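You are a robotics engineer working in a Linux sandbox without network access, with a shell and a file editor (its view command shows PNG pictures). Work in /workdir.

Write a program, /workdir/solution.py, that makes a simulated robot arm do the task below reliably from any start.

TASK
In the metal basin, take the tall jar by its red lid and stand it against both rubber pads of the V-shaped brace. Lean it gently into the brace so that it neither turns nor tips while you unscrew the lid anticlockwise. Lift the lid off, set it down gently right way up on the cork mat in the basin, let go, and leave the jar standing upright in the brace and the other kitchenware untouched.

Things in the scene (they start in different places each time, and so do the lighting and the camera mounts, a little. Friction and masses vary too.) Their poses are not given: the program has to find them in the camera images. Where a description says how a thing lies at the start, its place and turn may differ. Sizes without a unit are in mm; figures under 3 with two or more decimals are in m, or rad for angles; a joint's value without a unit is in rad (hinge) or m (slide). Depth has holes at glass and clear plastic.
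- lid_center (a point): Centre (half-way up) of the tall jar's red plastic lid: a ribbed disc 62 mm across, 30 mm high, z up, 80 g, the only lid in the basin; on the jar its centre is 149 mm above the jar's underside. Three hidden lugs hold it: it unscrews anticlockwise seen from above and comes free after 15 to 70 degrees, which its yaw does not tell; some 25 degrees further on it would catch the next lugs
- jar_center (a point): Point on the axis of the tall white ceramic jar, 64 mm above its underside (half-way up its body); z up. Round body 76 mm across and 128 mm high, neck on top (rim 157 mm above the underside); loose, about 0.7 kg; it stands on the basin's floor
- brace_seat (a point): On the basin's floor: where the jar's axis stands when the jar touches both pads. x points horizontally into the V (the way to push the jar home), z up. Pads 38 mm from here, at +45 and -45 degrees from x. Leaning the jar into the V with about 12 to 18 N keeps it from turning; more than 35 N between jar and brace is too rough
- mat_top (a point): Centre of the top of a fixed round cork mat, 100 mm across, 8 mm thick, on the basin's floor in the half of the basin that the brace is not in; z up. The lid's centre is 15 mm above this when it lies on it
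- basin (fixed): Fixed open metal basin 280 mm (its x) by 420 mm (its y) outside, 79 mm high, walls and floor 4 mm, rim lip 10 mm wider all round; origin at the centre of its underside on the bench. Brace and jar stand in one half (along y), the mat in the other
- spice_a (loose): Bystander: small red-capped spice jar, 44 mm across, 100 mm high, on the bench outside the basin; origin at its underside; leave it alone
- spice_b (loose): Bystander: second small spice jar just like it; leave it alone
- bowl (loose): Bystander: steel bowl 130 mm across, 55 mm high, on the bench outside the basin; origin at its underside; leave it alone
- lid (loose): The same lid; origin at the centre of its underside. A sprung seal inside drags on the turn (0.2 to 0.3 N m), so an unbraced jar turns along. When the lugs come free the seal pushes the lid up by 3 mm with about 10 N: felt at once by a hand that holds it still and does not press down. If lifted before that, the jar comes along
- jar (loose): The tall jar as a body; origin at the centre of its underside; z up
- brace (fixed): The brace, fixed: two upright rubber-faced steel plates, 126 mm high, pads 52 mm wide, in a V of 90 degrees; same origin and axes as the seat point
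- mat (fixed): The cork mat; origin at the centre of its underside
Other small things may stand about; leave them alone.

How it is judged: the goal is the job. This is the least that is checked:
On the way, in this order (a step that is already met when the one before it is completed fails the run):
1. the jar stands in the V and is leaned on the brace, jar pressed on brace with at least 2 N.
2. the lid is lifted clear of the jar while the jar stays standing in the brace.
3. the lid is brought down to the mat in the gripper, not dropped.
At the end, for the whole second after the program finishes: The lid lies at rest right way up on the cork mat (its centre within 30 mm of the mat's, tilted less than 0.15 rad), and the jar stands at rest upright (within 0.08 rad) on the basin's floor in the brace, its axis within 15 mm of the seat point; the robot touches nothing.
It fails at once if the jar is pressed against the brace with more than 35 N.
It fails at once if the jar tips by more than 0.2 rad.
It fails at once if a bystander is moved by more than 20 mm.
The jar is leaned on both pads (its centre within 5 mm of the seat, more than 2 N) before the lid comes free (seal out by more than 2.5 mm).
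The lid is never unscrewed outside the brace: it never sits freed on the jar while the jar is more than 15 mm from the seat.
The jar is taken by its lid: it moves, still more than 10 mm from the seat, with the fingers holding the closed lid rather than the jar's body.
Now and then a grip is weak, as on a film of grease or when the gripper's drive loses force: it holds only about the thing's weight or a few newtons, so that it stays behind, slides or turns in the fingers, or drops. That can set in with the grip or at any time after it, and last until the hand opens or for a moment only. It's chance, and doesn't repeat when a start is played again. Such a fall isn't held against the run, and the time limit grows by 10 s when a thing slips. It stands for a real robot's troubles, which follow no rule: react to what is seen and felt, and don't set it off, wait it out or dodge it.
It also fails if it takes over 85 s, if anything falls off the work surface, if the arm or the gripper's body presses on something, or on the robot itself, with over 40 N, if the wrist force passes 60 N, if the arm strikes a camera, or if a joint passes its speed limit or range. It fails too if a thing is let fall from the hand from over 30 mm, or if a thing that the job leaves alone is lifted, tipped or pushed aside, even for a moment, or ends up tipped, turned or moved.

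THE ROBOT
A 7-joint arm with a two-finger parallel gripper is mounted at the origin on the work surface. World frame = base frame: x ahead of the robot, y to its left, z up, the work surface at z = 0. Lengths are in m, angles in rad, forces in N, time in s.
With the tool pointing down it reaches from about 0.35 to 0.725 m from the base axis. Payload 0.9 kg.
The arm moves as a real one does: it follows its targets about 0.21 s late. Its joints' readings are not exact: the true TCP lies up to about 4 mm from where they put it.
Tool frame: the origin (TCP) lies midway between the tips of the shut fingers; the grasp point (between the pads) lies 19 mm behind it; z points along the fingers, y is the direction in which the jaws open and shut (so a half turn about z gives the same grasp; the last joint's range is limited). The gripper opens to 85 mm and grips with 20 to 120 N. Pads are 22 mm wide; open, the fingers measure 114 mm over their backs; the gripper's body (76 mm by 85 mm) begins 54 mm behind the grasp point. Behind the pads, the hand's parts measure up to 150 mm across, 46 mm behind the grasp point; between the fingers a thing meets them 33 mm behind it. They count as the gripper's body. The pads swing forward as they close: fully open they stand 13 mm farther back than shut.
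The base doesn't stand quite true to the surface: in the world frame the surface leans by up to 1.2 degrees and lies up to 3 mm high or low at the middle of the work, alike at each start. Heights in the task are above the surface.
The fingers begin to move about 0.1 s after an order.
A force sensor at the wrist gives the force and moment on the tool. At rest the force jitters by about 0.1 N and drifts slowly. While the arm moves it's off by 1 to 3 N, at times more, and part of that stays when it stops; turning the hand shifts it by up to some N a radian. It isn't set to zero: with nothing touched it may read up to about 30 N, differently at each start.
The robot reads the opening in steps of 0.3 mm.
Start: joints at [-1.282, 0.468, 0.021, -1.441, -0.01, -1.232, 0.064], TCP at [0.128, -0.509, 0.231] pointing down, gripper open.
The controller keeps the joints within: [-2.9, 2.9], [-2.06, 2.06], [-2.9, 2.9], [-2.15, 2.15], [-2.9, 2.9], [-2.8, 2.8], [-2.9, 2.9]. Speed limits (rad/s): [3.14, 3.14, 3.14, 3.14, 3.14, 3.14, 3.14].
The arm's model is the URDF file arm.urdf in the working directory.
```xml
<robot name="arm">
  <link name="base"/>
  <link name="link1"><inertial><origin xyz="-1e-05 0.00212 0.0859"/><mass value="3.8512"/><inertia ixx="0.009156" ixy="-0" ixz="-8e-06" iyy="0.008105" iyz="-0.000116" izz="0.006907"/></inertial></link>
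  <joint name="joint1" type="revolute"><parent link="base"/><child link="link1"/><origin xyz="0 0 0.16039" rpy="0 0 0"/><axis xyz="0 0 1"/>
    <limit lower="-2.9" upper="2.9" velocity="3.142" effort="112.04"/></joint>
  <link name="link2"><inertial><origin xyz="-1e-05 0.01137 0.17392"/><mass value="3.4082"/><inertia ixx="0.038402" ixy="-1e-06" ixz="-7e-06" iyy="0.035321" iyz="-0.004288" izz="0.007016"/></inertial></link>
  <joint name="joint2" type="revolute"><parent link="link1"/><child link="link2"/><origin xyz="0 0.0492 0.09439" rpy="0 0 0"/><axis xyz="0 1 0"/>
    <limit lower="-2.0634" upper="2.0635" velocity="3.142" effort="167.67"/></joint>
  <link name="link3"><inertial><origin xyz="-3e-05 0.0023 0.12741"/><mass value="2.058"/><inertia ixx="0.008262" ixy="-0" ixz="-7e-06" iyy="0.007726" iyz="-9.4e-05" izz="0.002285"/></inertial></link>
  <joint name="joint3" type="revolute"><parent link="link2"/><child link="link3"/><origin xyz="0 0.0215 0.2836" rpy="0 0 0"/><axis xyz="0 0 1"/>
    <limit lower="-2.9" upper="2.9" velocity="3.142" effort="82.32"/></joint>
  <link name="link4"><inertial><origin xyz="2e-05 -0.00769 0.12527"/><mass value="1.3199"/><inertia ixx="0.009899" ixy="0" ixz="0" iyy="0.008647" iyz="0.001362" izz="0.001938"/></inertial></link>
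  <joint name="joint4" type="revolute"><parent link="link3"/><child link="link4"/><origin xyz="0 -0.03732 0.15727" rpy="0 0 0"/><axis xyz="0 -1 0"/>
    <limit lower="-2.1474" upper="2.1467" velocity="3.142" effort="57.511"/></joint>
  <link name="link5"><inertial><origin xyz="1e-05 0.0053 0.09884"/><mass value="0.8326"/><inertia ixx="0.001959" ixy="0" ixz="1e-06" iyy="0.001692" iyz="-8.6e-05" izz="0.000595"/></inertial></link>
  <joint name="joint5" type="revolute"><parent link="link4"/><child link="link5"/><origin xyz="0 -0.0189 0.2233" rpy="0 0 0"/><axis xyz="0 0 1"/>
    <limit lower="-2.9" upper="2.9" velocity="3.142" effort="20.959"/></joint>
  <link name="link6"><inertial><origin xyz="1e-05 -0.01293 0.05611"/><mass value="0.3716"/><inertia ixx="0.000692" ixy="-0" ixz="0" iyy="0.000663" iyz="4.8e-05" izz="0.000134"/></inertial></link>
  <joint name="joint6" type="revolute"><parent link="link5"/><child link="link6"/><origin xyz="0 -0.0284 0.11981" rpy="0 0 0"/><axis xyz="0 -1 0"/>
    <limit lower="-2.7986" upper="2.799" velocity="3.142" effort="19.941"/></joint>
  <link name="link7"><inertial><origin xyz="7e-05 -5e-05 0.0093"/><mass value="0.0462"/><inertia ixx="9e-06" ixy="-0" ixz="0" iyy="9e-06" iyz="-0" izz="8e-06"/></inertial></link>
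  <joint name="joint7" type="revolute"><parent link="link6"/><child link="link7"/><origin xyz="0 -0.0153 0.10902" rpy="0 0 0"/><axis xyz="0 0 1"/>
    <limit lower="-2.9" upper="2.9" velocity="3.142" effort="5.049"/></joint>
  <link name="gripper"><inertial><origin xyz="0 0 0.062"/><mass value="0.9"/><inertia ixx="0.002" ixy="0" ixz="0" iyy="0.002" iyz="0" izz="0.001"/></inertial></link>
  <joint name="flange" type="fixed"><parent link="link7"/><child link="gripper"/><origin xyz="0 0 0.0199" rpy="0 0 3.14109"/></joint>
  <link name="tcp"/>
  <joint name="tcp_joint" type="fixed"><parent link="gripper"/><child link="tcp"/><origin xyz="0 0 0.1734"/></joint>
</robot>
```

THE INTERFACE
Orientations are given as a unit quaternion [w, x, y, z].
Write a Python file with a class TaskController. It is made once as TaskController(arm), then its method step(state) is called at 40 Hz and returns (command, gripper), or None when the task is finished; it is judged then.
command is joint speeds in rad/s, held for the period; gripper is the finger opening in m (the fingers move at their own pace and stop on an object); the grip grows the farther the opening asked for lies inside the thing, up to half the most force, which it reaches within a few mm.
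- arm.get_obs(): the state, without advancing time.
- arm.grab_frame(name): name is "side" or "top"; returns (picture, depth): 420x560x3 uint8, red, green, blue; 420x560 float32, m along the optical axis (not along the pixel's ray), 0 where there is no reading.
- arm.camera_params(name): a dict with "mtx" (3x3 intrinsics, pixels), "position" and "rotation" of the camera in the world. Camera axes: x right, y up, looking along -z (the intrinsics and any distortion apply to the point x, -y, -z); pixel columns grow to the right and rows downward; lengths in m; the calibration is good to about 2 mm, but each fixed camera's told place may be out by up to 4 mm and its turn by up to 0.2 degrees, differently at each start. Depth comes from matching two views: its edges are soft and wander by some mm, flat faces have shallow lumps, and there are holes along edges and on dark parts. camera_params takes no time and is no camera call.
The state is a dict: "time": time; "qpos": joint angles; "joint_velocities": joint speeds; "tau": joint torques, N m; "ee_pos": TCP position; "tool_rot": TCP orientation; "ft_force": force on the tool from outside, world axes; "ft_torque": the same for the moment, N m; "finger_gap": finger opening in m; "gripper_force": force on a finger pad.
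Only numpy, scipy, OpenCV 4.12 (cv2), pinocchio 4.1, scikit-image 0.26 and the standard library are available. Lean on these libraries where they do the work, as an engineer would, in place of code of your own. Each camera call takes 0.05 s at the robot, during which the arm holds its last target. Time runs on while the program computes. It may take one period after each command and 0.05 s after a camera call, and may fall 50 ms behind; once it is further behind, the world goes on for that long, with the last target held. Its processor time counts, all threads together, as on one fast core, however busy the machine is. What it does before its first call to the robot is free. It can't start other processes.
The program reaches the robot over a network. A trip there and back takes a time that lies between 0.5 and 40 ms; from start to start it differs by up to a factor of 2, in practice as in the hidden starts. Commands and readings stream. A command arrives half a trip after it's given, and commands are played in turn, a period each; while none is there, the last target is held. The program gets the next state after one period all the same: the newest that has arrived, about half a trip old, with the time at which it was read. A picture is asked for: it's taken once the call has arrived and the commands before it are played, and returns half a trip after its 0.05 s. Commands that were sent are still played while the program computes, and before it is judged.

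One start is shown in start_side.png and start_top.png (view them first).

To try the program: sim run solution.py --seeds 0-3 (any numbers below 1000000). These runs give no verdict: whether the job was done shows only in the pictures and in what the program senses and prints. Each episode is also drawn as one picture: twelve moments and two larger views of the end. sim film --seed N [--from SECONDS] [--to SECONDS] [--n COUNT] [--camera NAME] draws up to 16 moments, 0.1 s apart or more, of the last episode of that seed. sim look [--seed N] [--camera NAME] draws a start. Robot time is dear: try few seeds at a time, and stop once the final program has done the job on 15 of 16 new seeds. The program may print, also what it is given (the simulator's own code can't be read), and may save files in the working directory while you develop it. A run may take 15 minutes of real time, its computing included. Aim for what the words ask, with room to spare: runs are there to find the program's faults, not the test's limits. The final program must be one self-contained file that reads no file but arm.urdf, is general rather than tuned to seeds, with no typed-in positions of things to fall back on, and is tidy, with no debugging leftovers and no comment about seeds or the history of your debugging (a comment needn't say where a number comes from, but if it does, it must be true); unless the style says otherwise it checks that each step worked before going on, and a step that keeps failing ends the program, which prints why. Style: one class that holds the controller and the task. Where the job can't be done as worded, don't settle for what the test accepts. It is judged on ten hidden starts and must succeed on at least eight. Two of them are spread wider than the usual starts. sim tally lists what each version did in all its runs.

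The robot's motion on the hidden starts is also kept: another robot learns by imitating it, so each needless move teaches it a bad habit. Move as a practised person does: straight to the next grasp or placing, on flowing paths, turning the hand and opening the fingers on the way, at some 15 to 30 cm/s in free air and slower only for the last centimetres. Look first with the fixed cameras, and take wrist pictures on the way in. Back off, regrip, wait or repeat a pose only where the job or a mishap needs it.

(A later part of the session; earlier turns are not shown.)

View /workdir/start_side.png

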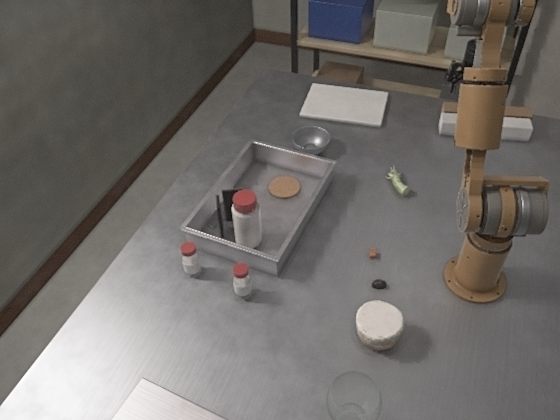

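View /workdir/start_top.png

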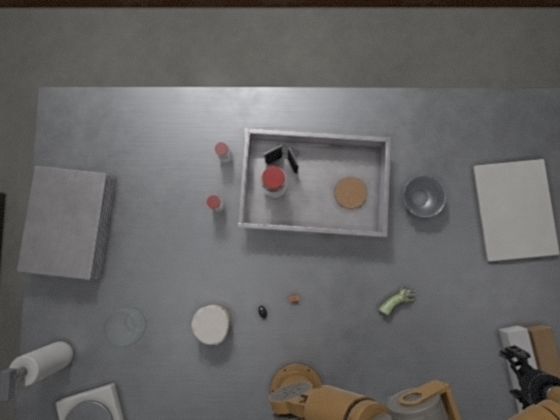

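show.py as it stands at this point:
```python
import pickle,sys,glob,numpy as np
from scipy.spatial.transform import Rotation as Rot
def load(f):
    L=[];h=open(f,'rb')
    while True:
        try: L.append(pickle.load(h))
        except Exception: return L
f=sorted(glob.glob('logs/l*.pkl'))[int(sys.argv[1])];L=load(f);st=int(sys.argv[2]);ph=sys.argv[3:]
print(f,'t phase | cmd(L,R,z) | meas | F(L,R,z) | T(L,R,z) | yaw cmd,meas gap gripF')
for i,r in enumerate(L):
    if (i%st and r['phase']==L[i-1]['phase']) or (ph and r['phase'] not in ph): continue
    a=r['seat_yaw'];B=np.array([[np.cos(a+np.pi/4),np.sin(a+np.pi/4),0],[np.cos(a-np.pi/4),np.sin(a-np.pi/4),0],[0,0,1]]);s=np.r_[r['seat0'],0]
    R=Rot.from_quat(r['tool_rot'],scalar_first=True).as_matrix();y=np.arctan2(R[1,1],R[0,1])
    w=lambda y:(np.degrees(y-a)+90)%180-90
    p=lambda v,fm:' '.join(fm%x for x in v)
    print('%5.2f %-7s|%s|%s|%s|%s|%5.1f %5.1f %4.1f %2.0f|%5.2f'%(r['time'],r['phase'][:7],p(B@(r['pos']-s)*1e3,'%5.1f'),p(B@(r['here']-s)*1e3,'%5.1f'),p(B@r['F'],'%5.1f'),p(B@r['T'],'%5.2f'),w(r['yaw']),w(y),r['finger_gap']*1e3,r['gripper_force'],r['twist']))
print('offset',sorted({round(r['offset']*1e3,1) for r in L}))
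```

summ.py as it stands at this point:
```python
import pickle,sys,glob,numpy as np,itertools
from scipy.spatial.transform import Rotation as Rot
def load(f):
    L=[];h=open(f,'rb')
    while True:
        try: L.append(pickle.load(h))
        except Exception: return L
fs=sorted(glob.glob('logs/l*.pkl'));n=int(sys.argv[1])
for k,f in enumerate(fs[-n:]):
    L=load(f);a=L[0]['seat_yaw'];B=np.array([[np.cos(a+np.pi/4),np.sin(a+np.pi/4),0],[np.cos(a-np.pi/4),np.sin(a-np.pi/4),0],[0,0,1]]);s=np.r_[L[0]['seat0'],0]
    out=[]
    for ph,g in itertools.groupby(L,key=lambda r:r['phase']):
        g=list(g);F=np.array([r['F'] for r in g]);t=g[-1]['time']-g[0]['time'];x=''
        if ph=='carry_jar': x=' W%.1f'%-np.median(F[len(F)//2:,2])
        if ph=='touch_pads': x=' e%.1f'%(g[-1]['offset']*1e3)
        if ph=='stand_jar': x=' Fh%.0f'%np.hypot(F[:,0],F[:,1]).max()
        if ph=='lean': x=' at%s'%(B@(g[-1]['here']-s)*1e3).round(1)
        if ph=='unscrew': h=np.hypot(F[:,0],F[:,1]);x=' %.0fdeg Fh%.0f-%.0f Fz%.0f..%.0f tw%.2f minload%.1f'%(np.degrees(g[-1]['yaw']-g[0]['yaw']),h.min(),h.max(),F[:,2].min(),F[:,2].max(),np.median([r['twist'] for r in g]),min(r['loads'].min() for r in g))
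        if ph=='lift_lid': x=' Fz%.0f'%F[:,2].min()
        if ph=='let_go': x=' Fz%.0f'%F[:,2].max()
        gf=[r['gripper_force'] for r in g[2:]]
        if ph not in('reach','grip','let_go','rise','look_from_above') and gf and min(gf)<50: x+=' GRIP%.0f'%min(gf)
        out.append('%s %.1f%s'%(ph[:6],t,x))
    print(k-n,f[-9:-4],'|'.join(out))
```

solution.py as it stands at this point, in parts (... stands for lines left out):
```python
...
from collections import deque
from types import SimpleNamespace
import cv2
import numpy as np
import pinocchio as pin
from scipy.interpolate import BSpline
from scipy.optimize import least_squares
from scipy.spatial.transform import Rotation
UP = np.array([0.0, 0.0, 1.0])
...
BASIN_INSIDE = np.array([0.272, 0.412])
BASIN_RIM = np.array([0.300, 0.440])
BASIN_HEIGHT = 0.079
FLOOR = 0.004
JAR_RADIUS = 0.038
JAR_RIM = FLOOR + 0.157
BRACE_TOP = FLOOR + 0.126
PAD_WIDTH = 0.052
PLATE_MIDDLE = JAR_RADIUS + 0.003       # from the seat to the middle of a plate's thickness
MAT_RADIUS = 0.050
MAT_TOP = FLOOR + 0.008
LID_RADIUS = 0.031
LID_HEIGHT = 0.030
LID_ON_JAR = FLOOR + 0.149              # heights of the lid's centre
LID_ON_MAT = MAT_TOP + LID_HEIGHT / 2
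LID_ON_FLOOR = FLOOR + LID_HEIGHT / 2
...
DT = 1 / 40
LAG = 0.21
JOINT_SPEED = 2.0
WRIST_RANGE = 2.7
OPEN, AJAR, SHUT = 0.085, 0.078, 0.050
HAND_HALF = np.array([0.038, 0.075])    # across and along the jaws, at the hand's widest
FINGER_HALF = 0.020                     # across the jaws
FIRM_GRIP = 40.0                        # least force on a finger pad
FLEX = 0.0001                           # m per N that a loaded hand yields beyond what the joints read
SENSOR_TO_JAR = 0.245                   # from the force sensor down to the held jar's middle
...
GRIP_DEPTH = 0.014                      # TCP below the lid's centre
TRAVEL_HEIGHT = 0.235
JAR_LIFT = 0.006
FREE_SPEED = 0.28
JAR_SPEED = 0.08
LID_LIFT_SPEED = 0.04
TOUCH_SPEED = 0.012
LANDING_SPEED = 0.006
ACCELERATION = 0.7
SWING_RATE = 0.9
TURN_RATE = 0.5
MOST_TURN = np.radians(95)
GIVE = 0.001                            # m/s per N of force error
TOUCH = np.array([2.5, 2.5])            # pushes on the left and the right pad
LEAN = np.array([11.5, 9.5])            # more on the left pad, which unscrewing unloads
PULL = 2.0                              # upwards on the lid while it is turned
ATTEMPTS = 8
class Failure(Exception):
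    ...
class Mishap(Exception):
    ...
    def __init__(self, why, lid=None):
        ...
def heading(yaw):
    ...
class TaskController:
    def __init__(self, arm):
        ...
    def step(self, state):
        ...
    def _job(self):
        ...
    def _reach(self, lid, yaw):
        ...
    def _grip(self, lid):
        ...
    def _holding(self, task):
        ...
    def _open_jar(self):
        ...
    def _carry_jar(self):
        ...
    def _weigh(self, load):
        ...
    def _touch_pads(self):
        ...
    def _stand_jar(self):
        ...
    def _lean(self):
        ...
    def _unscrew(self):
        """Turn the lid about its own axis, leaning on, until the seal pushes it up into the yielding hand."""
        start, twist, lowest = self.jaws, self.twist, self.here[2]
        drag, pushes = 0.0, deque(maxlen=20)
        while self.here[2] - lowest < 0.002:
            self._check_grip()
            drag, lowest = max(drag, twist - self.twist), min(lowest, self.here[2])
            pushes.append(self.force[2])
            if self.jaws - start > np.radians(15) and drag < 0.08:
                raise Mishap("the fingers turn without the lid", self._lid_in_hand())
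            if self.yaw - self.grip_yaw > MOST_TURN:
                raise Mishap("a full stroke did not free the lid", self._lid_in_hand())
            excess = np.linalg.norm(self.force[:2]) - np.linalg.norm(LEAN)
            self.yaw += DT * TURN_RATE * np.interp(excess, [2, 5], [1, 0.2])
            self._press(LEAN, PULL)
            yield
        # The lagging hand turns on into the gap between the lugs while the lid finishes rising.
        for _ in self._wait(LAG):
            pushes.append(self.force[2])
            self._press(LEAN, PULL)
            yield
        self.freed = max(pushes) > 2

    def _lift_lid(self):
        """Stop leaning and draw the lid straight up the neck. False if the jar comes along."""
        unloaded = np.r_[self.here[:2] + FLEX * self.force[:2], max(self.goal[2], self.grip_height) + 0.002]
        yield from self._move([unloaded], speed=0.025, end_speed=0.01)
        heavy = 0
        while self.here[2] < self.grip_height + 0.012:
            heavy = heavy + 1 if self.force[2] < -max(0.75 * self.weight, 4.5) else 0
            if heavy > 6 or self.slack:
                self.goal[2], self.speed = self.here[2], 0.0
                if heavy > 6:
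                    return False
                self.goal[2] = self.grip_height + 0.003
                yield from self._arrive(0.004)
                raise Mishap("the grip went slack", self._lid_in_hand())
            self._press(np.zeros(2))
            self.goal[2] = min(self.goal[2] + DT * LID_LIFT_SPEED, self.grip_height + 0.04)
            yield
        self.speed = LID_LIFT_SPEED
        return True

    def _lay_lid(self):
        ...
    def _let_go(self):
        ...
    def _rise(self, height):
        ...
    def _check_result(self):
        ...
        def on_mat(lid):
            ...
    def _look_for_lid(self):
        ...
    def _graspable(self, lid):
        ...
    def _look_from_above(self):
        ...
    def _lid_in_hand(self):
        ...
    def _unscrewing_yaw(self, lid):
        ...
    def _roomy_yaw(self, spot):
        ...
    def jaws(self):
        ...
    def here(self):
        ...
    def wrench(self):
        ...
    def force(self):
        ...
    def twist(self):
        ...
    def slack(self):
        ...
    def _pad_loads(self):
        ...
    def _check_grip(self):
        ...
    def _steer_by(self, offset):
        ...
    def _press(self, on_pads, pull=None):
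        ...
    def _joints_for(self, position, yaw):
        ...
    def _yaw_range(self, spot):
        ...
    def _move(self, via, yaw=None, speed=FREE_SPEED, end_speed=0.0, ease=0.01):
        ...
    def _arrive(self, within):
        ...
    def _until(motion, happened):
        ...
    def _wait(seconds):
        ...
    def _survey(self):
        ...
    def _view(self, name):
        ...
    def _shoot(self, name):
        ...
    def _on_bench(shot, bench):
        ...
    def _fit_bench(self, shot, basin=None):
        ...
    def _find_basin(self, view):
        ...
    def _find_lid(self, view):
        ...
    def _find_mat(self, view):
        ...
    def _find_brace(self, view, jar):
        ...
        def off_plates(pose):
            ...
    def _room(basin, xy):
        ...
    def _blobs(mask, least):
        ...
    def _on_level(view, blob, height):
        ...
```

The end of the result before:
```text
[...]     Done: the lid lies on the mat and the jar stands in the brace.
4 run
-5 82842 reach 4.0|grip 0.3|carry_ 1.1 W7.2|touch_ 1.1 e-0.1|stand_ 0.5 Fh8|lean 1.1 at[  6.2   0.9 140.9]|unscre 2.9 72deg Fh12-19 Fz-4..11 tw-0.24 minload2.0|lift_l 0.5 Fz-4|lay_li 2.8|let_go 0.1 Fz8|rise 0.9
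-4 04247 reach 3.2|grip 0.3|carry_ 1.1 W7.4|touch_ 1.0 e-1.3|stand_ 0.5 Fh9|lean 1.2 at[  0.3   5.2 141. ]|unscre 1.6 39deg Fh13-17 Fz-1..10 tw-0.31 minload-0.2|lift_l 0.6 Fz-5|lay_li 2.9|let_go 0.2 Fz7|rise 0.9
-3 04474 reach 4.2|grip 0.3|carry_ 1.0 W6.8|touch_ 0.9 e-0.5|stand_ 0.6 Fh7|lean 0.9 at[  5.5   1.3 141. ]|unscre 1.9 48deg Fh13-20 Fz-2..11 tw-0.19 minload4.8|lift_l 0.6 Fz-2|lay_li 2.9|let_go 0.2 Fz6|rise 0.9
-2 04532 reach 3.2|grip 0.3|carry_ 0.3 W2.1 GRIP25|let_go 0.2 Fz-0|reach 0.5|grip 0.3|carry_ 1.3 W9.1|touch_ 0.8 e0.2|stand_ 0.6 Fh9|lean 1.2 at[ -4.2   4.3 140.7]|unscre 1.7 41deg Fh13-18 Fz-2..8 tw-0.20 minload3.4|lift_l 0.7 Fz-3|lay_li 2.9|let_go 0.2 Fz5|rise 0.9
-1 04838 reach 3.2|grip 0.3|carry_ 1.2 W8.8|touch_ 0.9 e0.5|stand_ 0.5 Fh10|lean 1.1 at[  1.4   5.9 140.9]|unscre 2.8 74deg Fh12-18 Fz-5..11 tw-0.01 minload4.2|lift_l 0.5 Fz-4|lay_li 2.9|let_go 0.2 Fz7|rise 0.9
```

```bash
cd /workdir; python show.py -4 2 unscrew lift_lid lay_lid| sed -n '24,60p'; python show.py -1 2 unscrew lift_lid lay_lid| sed -n '44,84p'
```

```text
 8.60 unscrew|  8.4   6.0 143.7|  1.4   4.1 141.5|-11.4 -11.6   5.6| 2.14 -2.17 -0.33|  1.5  -6.4 60.6 68|-0.36
 8.65 unscrew|  8.4   5.9 144.1|  1.4   4.2 141.7|-11.6 -11.9   7.3| 2.17 -2.25 -0.31|  2.9  -5.0 60.6 68|-0.34
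 8.70 unscrew|  8.4   5.7 144.6|  1.3   4.4 142.2|-11.8 -12.5  10.5| 2.29 -2.31 -0.28|  4.4  -3.5 60.6 68|-0.31
 8.75 unscrew|  8.4   5.6 145.2|  1.2   4.6 142.4|-12.2 -11.8   9.4| 2.27 -2.37 -0.30|  5.8  -2.1 60.6 68|-0.32
 8.80 unscrew|  8.3   5.5 145.8|  1.1   4.7 142.6|-12.6 -11.3   8.9| 2.19 -2.37 -0.29|  7.2  -0.7 60.6 68|-0.32
 8.85 unscrew|  8.3   5.4 146.3|  1.1   4.8 142.7|-11.6 -11.5   8.9| 2.09 -2.38 -0.30|  8.7   0.7 60.6 68|-0.32
 8.90 unscrew|  8.3   5.3 146.9|  1.1   4.8 142.9|-12.1 -11.2   8.1| 1.96 -2.37 -0.28| 10.1   2.2 60.6 68|-0.32
 8.95 unscrew|  8.3   5.3 147.3|  1.1   4.9 143.3|-12.1  -9.9   6.9| 1.83 -2.37 -0.29| 10.1   3.6 60.6 68|-0.31
 9.00 unscrew|  8.3   5.2 147.8|  1.1   4.9 143.6|-11.0  -9.4   7.0| 1.71 -2.36 -0.30| 10.1   5.0 60.6 68|-0.31
 9.05 unscrew|  8.3   5.3 148.3|  1.1   4.9 144.0|-11.0  -8.2   5.8| 1.63 -2.35 -0.27| 10.1   6.3 60.6 68|-0.30
 9.10 unscrew|  8.3   5.4 148.6|  1.1   4.9 144.4|-11.2  -7.3   4.1| 1.53 -2.32 -0.26| 10.1   7.3 60.6 68|-0.29
 9.12 lift_li|  8.1   5.3 148.7|  1.2   4.8 144.4|-10.6  -6.9   1.7| 1.42 -2.23 -0.27| 10.1   7.7 60.6 68|-0.29
 9.15 lift_li|  7.6   5.2 148.8|  1.2   4.8 144.4| -9.9  -6.9   2.0| 1.36 -2.20 -0.28| 10.1   8.0 60.6 68|-0.28
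 9.20 lift_li|  6.4   5.1 149.1|  1.2   4.7 144.5|-10.4  -6.2  -0.2| 1.20 -2.16 -0.27| 10.1   8.6 60.6 67|-0.28
 9.25 lift_li|  5.2   4.9 149.4|  1.2   4.7 144.5|-10.2  -5.4  -1.3| 1.10 -2.07 -0.26| 10.1   8.9 60.6 67|-0.28
 9.30 lift_li|  4.0   4.7 149.7|  1.2   4.6 144.5| -9.9  -4.9  -2.9| 0.97 -2.00 -0.25| 10.1   9.2 60.6 67|-0.27
 9.35 lift_li|  2.9   4.5 150.0|  1.2   4.7 144.8| -9.8  -3.8  -4.5| 0.80 -1.95 -0.24| 10.1   9.4 60.6 67|-0.25
 9.40 lift_li|  1.7   4.3 150.2|  1.3   4.8 145.2| -9.7  -3.7  -4.0| 0.74 -1.92 -0.23| 10.1   9.6 60.6 67|-0.24
 9.45 lift_li|  0.5   4.2 150.5|  1.3   4.9 145.8| -9.5  -4.0  -4.4| 0.79 -1.90 -0.22| 10.1   9.7 60.6 67|-0.23
 9.50 lift_li| -0.2   4.0 151.6|  1.3   5.0 146.6| -8.6  -4.7  -3.9| 0.96 -1.68 -0.23| 10.1   9.8 60.6 67|-0.23
 9.55 lift_li| -0.5   3.8 153.6|  1.0   5.1 147.3| -4.7  -4.8  -3.1| 0.83 -1.09 -0.23| 10.1   9.9 60.6 67|-0.24
 9.60 lift_li| -0.8   3.5 155.6|  0.9   5.1 148.1| -2.7  -3.6  -2.4| 0.66 -0.74 -0.24| 10.1   9.9 60.6 67|-0.24
 9.65 lift_li| -0.9   3.4 157.6|  0.7   5.2 149.0| -1.7  -3.7  -2.3| 0.59 -0.59 -0.23| 10.1  10.0 60.6 67|-0.25
 9.70 lift_li| -1.0   3.2 159.6|  0.4   5.3 150.3| -1.8  -3.1  -1.9| 0.59 -0.53 -0.23| 10.1  10.0 60.6 67|-0.24
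 9.75 lift_li| -1.1   3.0 161.6|  0.2   5.5 151.9| -1.9  -3.0  -1.8| 0.71 -0.53 -0.24| 10.1  10.0 60.6 67|-0.24
 9.78 lay_lid| -1.1   3.0 162.9|  0.2   5.5 152.8| -1.9  -2.2  -1.4| 0.57 -0.46 -0.23| 10.1  10.0 60.6 67|-0.24
 9.80 lay_lid| -1.1   3.0 164.5|  0.1   5.4 153.7| -2.1  -1.7  -0.9| 0.36 -0.41 -0.23| 10.1  10.1 60.6 67|-0.24
 9.85 lay_lid| -1.1   3.0 169.0| -0.1   5.2 155.7| -1.6   0.1  -1.0|-0.00 -0.46 -0.22| 10.1  10.1 60.6 67|-0.23
 9.90 lay_lid| -1.1   3.0 175.3| -0.7   4.4 157.5| -0.7   0.0  -1.3| 0.03 -0.38 -0.22| 10.1  10.1 60.6 67|-0.22
 9.95 lay_lid| -1.1   3.0 181.6| -0.8   3.6 159.6| -0.4  -0.2  -1.6| 0.05 -0.27 -0.23| 10.1  10.1 60.6 67|-0.23
10.00 lay_lid| -1.1   3.0 186.1| -0.7   3.3 162.5| -0.6  -1.3  -2.3| 0.02 -0.26 -0.22| 10.1  10.1 60.6 67|-0.22
10.05 lay_lid| -0.1   2.7 189.3| -0.7   3.2 166.5| -0.8  -0.9  -2.5| 0.02 -0.26 -0.23| 10.1  10.1 60.6 67|-0.22
10.10 lay_lid|  3.5   1.5 191.9| -0.7   3.3 171.3| -1.3  -0.2  -1.0| 0.02 -0.26 -0.21| 10.1  10.1 60.6 67|-0.23
10.15 lay_lid|  9.3  -0.4 193.8| -0.7   3.6 176.3| -0.9   0.2  -0.1| 0.01 -0.26 -0.23| 10.1  10.1 60.6 67|-0.22
10.20 lay_lid| 16.9  -3.0 195.2| -0.7   3.7 180.9| -0.2   0.1  -0.4| 0.02 -0.27 -0.24| 10.1  10.1 60.6 67|-0.23
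10.25 lay_lid| 26.2  -6.1 196.1| -0.5   3.7 184.9| -2.8   0.2   0.0|-0.00 -0.33 -0.23| 10.1  10.0 60.6 67|-0.23
10.30 lay_lid| 37.1  -9.8 196.5|  1.0   3.1 188.2| -1.3   0.4   0.3| 0.00 -0.33 -0.23| 10.1   9.9 60.6 67|-0.23
 9.41 unscrew|  7.8   7.4 141.7|  3.0   6.8 141.5| -9.7 -13.9   0.6| 2.37 -1.85  0.01| 30.2  22.5 60.6 68|-0.01
 9.46 unscrew|  7.9   7.2 141.8|  3.0   6.8 141.6| -9.0 -14.2   2.3| 2.50 -1.84  0.00| 31.6  23.9 60.6 68|-0.01
 9.51 unscrew|  8.1   6.9 142.1|  3.1   6.8 141.7|-10.0 -13.9   3.2| 2.43 -2.00  0.02| 33.0  25.3 60.6 68| 0.00
 9.56 unscrew|  8.1   6.7 142.3|  3.2   6.7 141.8| -9.8 -13.0   5.3| 2.36 -2.17  0.07| 34.4  26.7 60.6 68| 0.03
 9.61 unscrew|  8.2   6.5 142.7|  3.2   6.7 142.0|-10.9 -13.0   7.5| 2.31 -2.34  0.11| 35.9  28.2 60.6 68| 0.07
 9.66 unscrew|  8.2   6.4 143.3|  3.3   6.7 142.2|-12.0 -12.9  10.9| 2.31 -2.57  0.14| 37.2  29.6 60.6 69| 0.11
 9.71 unscrew|  8.2   6.2 143.9|  3.4   6.6 142.3|-12.8 -11.9  10.5| 2.24 -2.62  0.14| 38.4  31.0 60.6 69| 0.13
 9.76 unscrew|  8.1   6.1 144.5|  3.5   6.6 142.4|-12.6 -11.2  10.7| 2.16 -2.63  0.14| 39.7  32.4 60.6 69| 0.13
 9.81 unscrew|  8.0   6.0 145.1|  3.6   6.5 142.5|-12.5 -11.6  10.0| 2.04 -2.63  0.15| 41.1  33.8 60.6 69| 0.13
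 9.86 unscrew|  8.0   5.9 145.7|  3.6   6.5 142.6|-12.9 -10.8  10.8| 1.95 -2.57  0.14| 42.5  35.2 60.6 69| 0.15
 9.91 unscrew|  7.9   5.9 146.3|  3.7   6.4 142.7|-12.7 -10.2  10.1| 1.88 -2.51  0.15| 44.0  36.5 60.6 69| 0.14
 9.96 unscrew|  7.9   5.8 146.9|  3.8   6.4 143.0|-11.6 -10.4   9.3| 1.76 -2.44  0.16| 44.7  37.9 60.6 69| 0.15
10.01 unscrew|  7.8   5.8 147.4|  3.8   6.3 143.3|-12.0  -9.5   8.3| 1.68 -2.37  0.14| 44.7  39.2 60.6 69| 0.14
10.06 unscrew|  7.8   5.8 147.9|  3.8   6.3 143.8|-11.1  -7.9   7.2| 1.60 -2.33  0.15| 44.7  40.6 60.6 69| 0.13
10.11 unscrew|  7.8   5.9 148.3|  3.8   6.3 144.2|-11.2  -8.6   5.1| 1.50 -2.26  0.16| 44.7  41.7 60.6 68| 0.15
10.16 lift_li|  7.7   5.9 148.6|  3.8   6.3 144.5| -9.8  -8.1  -0.8| 1.37 -2.00  0.17| 44.7  42.5 60.6 68| 0.17
10.21 lift_li|  6.6   5.8 149.0|  3.8   6.3 144.6| -8.9  -7.0  -1.7| 1.22 -1.82  0.19| 44.7  43.1 60.6 68| 0.17
10.26 lift_li|  5.5   5.7 149.5|  3.8   6.3 144.7| -8.3  -6.7  -2.9| 1.11 -1.75  0.21| 44.7  43.6 60.6 68| 0.19
10.31 lift_li|  4.3   5.6 149.9|  3.8   6.3 145.0| -7.8  -5.5  -3.7| 1.00 -1.67  0.23| 44.7  43.9 60.6 67| 0.22
10.36 lift_li|  3.2   5.5 150.3|  3.8   6.3 145.4| -8.2  -5.6  -3.5| 0.91 -1.66  0.25| 44.7  44.1 60.6 67| 0.24
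10.41 lift_li|  2.6   5.3 151.5|  3.8   6.3 146.1| -8.6  -5.8  -3.3| 0.90 -1.70  0.26| 44.7  44.2 60.6 67| 0.25
10.46 lift_li|  2.2   5.0 153.5|  3.9   6.3 147.0| -8.8  -6.0  -3.7| 0.92 -1.77  0.26| 44.7  44.3 60.6 67| 0.26
10.51 lift_li|  1.7   4.7 155.5|  3.9   6.4 147.9| -8.8  -5.3  -3.6| 0.87 -1.71  0.26| 44.7  44.4 60.6 67| 0.26
10.56 lift_li|  1.3   4.5 157.5|  3.9   6.4 148.9| -7.5  -4.3  -2.8| 0.75 -1.54  0.26| 44.7  44.5 60.6 67| 0.25
10.61 lift_li|  0.9   4.3 159.5|  3.9   6.3 150.2| -6.9  -4.0  -3.0| 0.61 -1.39  0.27| 44.7  44.6 60.6 67| 0.26
10.66 lift_li|  0.6   4.1 161.5|  3.9   6.3 151.7| -5.0  -3.1  -2.1| 0.46 -1.10  0.26| 44.7  44.6 60.6 68| 0.26
10.68 lay_lid|  0.6   4.1 162.7|  3.9   6.3 152.5| -4.0  -2.4  -1.5| 0.37 -0.91  0.25| 44.7  44.6 60.6 68| 0.26
10.71 lay_lid|  0.6   4.1 164.4|  3.8   6.3 153.4| -3.9  -1.8  -1.2| 0.30 -0.69  0.24| 44.7  44.6 60.6 68| 0.25
10.76 lay_lid|  0.6   4.1 169.0|  3.8   6.2 155.2| -1.1  -0.4  -1.0| 0.22 -0.31  0.25| 44.7  44.7 60.6 68| 0.24
10.81 lay_lid|  0.6   4.1 175.3|  3.2   5.9 157.1| -0.3  -0.7  -1.1| 0.13 -0.31  0.26| 44.7  44.7 60.6 68| 0.25
10.86 lay_lid|  0.6   4.1 181.6|  2.6   5.6 159.5|  0.2  -0.1  -0.9|-0.05 -0.14  0.24| 44.7  44.7 60.6 68| 0.25
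10.91 lay_lid|  0.6   4.1 186.1|  2.4   5.5 162.8| -0.6  -0.5  -1.4|-0.09 -0.11  0.24| 44.7  44.7 60.6 68| 0.24
10.96 lay_lid|  1.1   3.1 189.2|  2.2   5.3 166.8|  0.2  -0.7  -0.5|-0.08 -0.13  0.24| 44.7  44.7 60.6 68| 0.24
11.01 lay_lid|  3.0  -0.3 191.8|  1.9   5.2 171.6|  1.2   0.4  -0.1|-0.09 -0.13  0.24| 44.7  44.7 60.6 68| 0.24
11.06 lay_lid|  6.0  -5.7 193.7|  1.9   5.2 176.5|  1.2   0.4   0.0|-0.09 -0.16  0.26| 44.7  44.7 60.6 68| 0.25
11.11 lay_lid|  9.9 -12.8 195.0|  1.8   5.2 181.0|  0.5   0.6  -0.8|-0.09 -0.13  0.26| 44.7  44.7 60.6 68| 0.26
11.16 lay_lid| 14.7 -21.5 195.9|  1.8   4.7 184.9|  0.1   1.5  -1.2|-0.10 -0.15  0.23| 44.7  44.6 60.6 68| 0.25
11.21 lay_lid| 20.3 -31.8 196.4|  2.7   2.7 188.1| -0.2   1.9  -1.0|-0.11 -0.18  0.23| 44.7  44.5 60.6 68| 0.24
11.26 lay_lid| 26.8 -43.5 196.5|  4.7  -1.2 190.6| -0.9   0.4  -0.5|-0.13 -0.18  0.24| 44.7  44.5 60.6 68| 0.24
11.31 lay_lid| 33.5 -55.7 196.4|  7.7  -6.8 192.6| -0.4  -0.6  -1.7|-0.12 -0.15  0.24| 44.7  44.5 60.6 68| 0.25
11.36 lay_lid| 40.3 -68.0 196.0| 11.7 -14.1 194.1| -0.9  -1.4  -1.8|-0.12 -0.17  0.25| 44.7  44.5 60.6 68| 0.25
```

```bash
cd /workdir; python - <<'E'
s=open('solution.py').read()
def rep(a,b):
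    global s
    assert s.count(a)==1,(a,s.count(a));s=s.replace(a,b)
rep('''            excess = np.linalg.norm(self.force[:2]) - np.linalg.norm(LEAN)
            self.yaw += DT * TURN_RATE * np.interp(excess, [2, 5], [1, 0.2])
''','''            # Ease off while the lean is too hard, and stop turning while the lid pushes up.
            excess = np.linalg.norm(self.force[:2]) - np.linalg.norm(LEAN)
            pace = min(np.interp(excess, [2, 5], [1, 0.2]), np.interp(self.force[2], [4, 7], [1, 0]))
            self.yaw += DT * TURN_RATE * pace
''')
rep('''        # The lagging hand turns on into the gap between the lugs while the lid finishes rising.
''','')
rep("max(self.goal[2], self.grip_height) + 0.002]","max(self.goal[2], self.grip_height) + 0.001]")
rep("speed=0.025, end_speed=0.01)","speed=0.05, end_speed=0.02)")
rep("        drag, pushes = 0.0, deque(maxlen=20)\n","        drag, pushes = 0.0, deque(maxlen=30)\n")
rep('''        while self.here[2] - lowest < 0.002:
            self._check_grip()''','''        for _ in self._wait(8.0):
            if self.here[2] - lowest > 0.002:
                break
            self._check_grip()''')
rep('''            yield
        for _ in self._wait(LAG):''','''            yield
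        else:
            raise Mishap("the lid is stuck", self._lid_in_hand())
        for _ in self._wait(LAG):''')
open('solution.py','w').write(s)
E
cat > fault.py <<'E'

_Log = TaskController
class TaskController(_Log):
    def meddle(self,ph,out):
        import os
        if not hasattr(self,'case'):
            for i,c in enumerate(CASES):
                try: os.mkdir('/workdir/locks/%d'%i); self.case=c; break
                except FileExistsError: pass
            print('case',self.case); self.cnt=0; self.on=0
        phase,after,opening,ticks=self.case
        if ph==phase: self.cnt+=1
        if self.cnt==int(after*40) and self.on==0: self.on=1; self.left=ticks
        if self.on==1:
            self.left-=1
            if self.left<0 or self.opening!=SHUT: self.on=2
            else: return out[0],opening
        return out
E
cat > frun.sh <<'E'
rm -rf locks; mkdir locks; (cat solution.py wrap.py; echo "CASES=$2"; cat fault.py) > devf.py; sim run devf.py --seeds $1
E
bash frun.sh 13-16 "[('lay_lid',0.9,0.066,10),('carry_jar',0.75,0.066,8),('unscrew',0.5,0.062,999),('lift_lid',0.25,0.062,999)]"; python summ.py 4
```

```text
seed 13: ran (24.13 s, 0.11 s of it while the program computed)
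  peaks (forces smoothed over 0.04 s; joint_speed as a share of its limit): {'wrist_N': 19.45, 'joint_speed': 0.24}
  printed:
    /workdir/logs/l1799214161277.pkl
    case ('lay_lid', 0.9, 0.066, 10)
    At 12.3 s: the lid slipped out of the fingers.
    Done: the lid lies on the mat and the jar stands in the brace.
seed 14: ran (19.89 s, 0.11 s of it while the program computed)
  peaks (forces smoothed over 0.04 s; joint_speed as a share of its limit): {'wrist_N': 19.87, 'joint_speed': 0.47}
  printed:
    /workdir/logs/l1799214161326.pkl
    case ('lift_lid', 0.25, 0.062, 999)
    At 11.8 s: the grip went slack.
    Done: the lid lies on the mat and the jar stands in the brace.
seed 15: ran (17.47 s, 0.1 s of it while the program computed)
  peaks (forces smoothed over 0.04 s; joint_speed as a share of its limit): {'wrist_N': 21.91, 'joint_speed': 0.39}
  printed:
    /workdir/logs/l1799214161298.pkl
    case ('unscrew', 0.5, 0.062, 999)
    At 8.7 s: the grip went slack.
    Done: the lid lies on the mat and the jar stands in the brace.
seed 16: ran (18.99 s, 0.11 s of it while the program computed)
  peaks (forces smoothed over 0.04 s; joint_speed as a share of its limit): {'wrist_N': 18.55, 'joint_speed': 0.28}
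  printed:
    /workdir/logs/l1799214161245.pkl
    case ('carry_jar', 0.75, 0.066, 8)
    At 5.2 s: the jar slides in the fingers.
    Done: the lid lies on the mat and the jar stands in the brace.
seed 13 drawn, picture: /workdir/pics/film_32_13.png
seed 14 drawn, picture: /workdir/pics/film_32_14.png
seed 15 drawn, picture: /workdir/pics/film_32_15.png
seed 16 drawn, picture: /workdir/pics/film_32_16.png
4 run
-4 61245 reach 3.9|grip 0.3|carry_ 0.9 W9.1 GRIP0|rise 0.8|reach 1.3|grip 0.3|carry_ 0.6 W8.6|touch_ 0.8 e-4.9|stand_ 0.6 Fh9|lean 0.8 at[  7.6   1.1 140.7]|unscre 2.3 59deg Fh13-17 Fz-4..8 tw-0.18 minload2.1|lift_l 0.6 Fz-3|lay_li 2.9|let_go 0.2 Fz7|rise 0.9
-3 61277 reach 4.4|grip 0.3|carry_ 1.2 W8.3|touch_ 0.8 e-1.5|stand_ 0.7 Fh9|lean 0.9 at[  3.   -1.6 140.5]|unscre 2.0 50deg Fh12-18 Fz-3..10 tw-0.06 minload-1.2|lift_l 0.5 Fz-3|lay_li 1.3 GRIP0|let_go 0.2 Fz1|rise 0.6|look_f 1.7|reach 3.1|grip 0.3|lay_li 3.2|let_go 0.1 Fz6|rise 0.9
-2 61298 reach 4.1|grip 0.3|carry_ 1.1 W8.0|touch_ 0.8 e-2.6|stand_ 0.5 Fh7|lean 1.0 at[  7.    2.9 141.6]|unscre 0.7 20deg Fh11-16 Fz-5..0 tw-0.23 minload1.6 GRIP12|let_go 0.2 Fz-0|reach 0.7|grip 0.3|lean 0.7 at[  7.5   2.3 140.4]|unscre 1.1 14deg Fh14-19 Fz1..11 tw-0.18 minload2.6|lift_l 0.4 Fz-3|lay_li 2.8|let_go 0.2 Fz8|rise 0.9
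-1 61326 reach 4.4|grip 0.3|carry_ 1.0 W9.0|touch_ 1.3 e1.2|stand_ 0.5 Fh10|lean 0.8 at[  7.6   4.5 141.1]|unscre 2.5 59deg Fh12-20 Fz-3..9 tw-0.38 minload-1.7|lift_l 0.9 Fz-3 GRIP15|let_go 0.1 Fz-1|reach 1.2|grip 0.3|lift_l 0.6 Fz-2|lay_li 3.4|let_go 0.1 Fz5|rise 0.9
```

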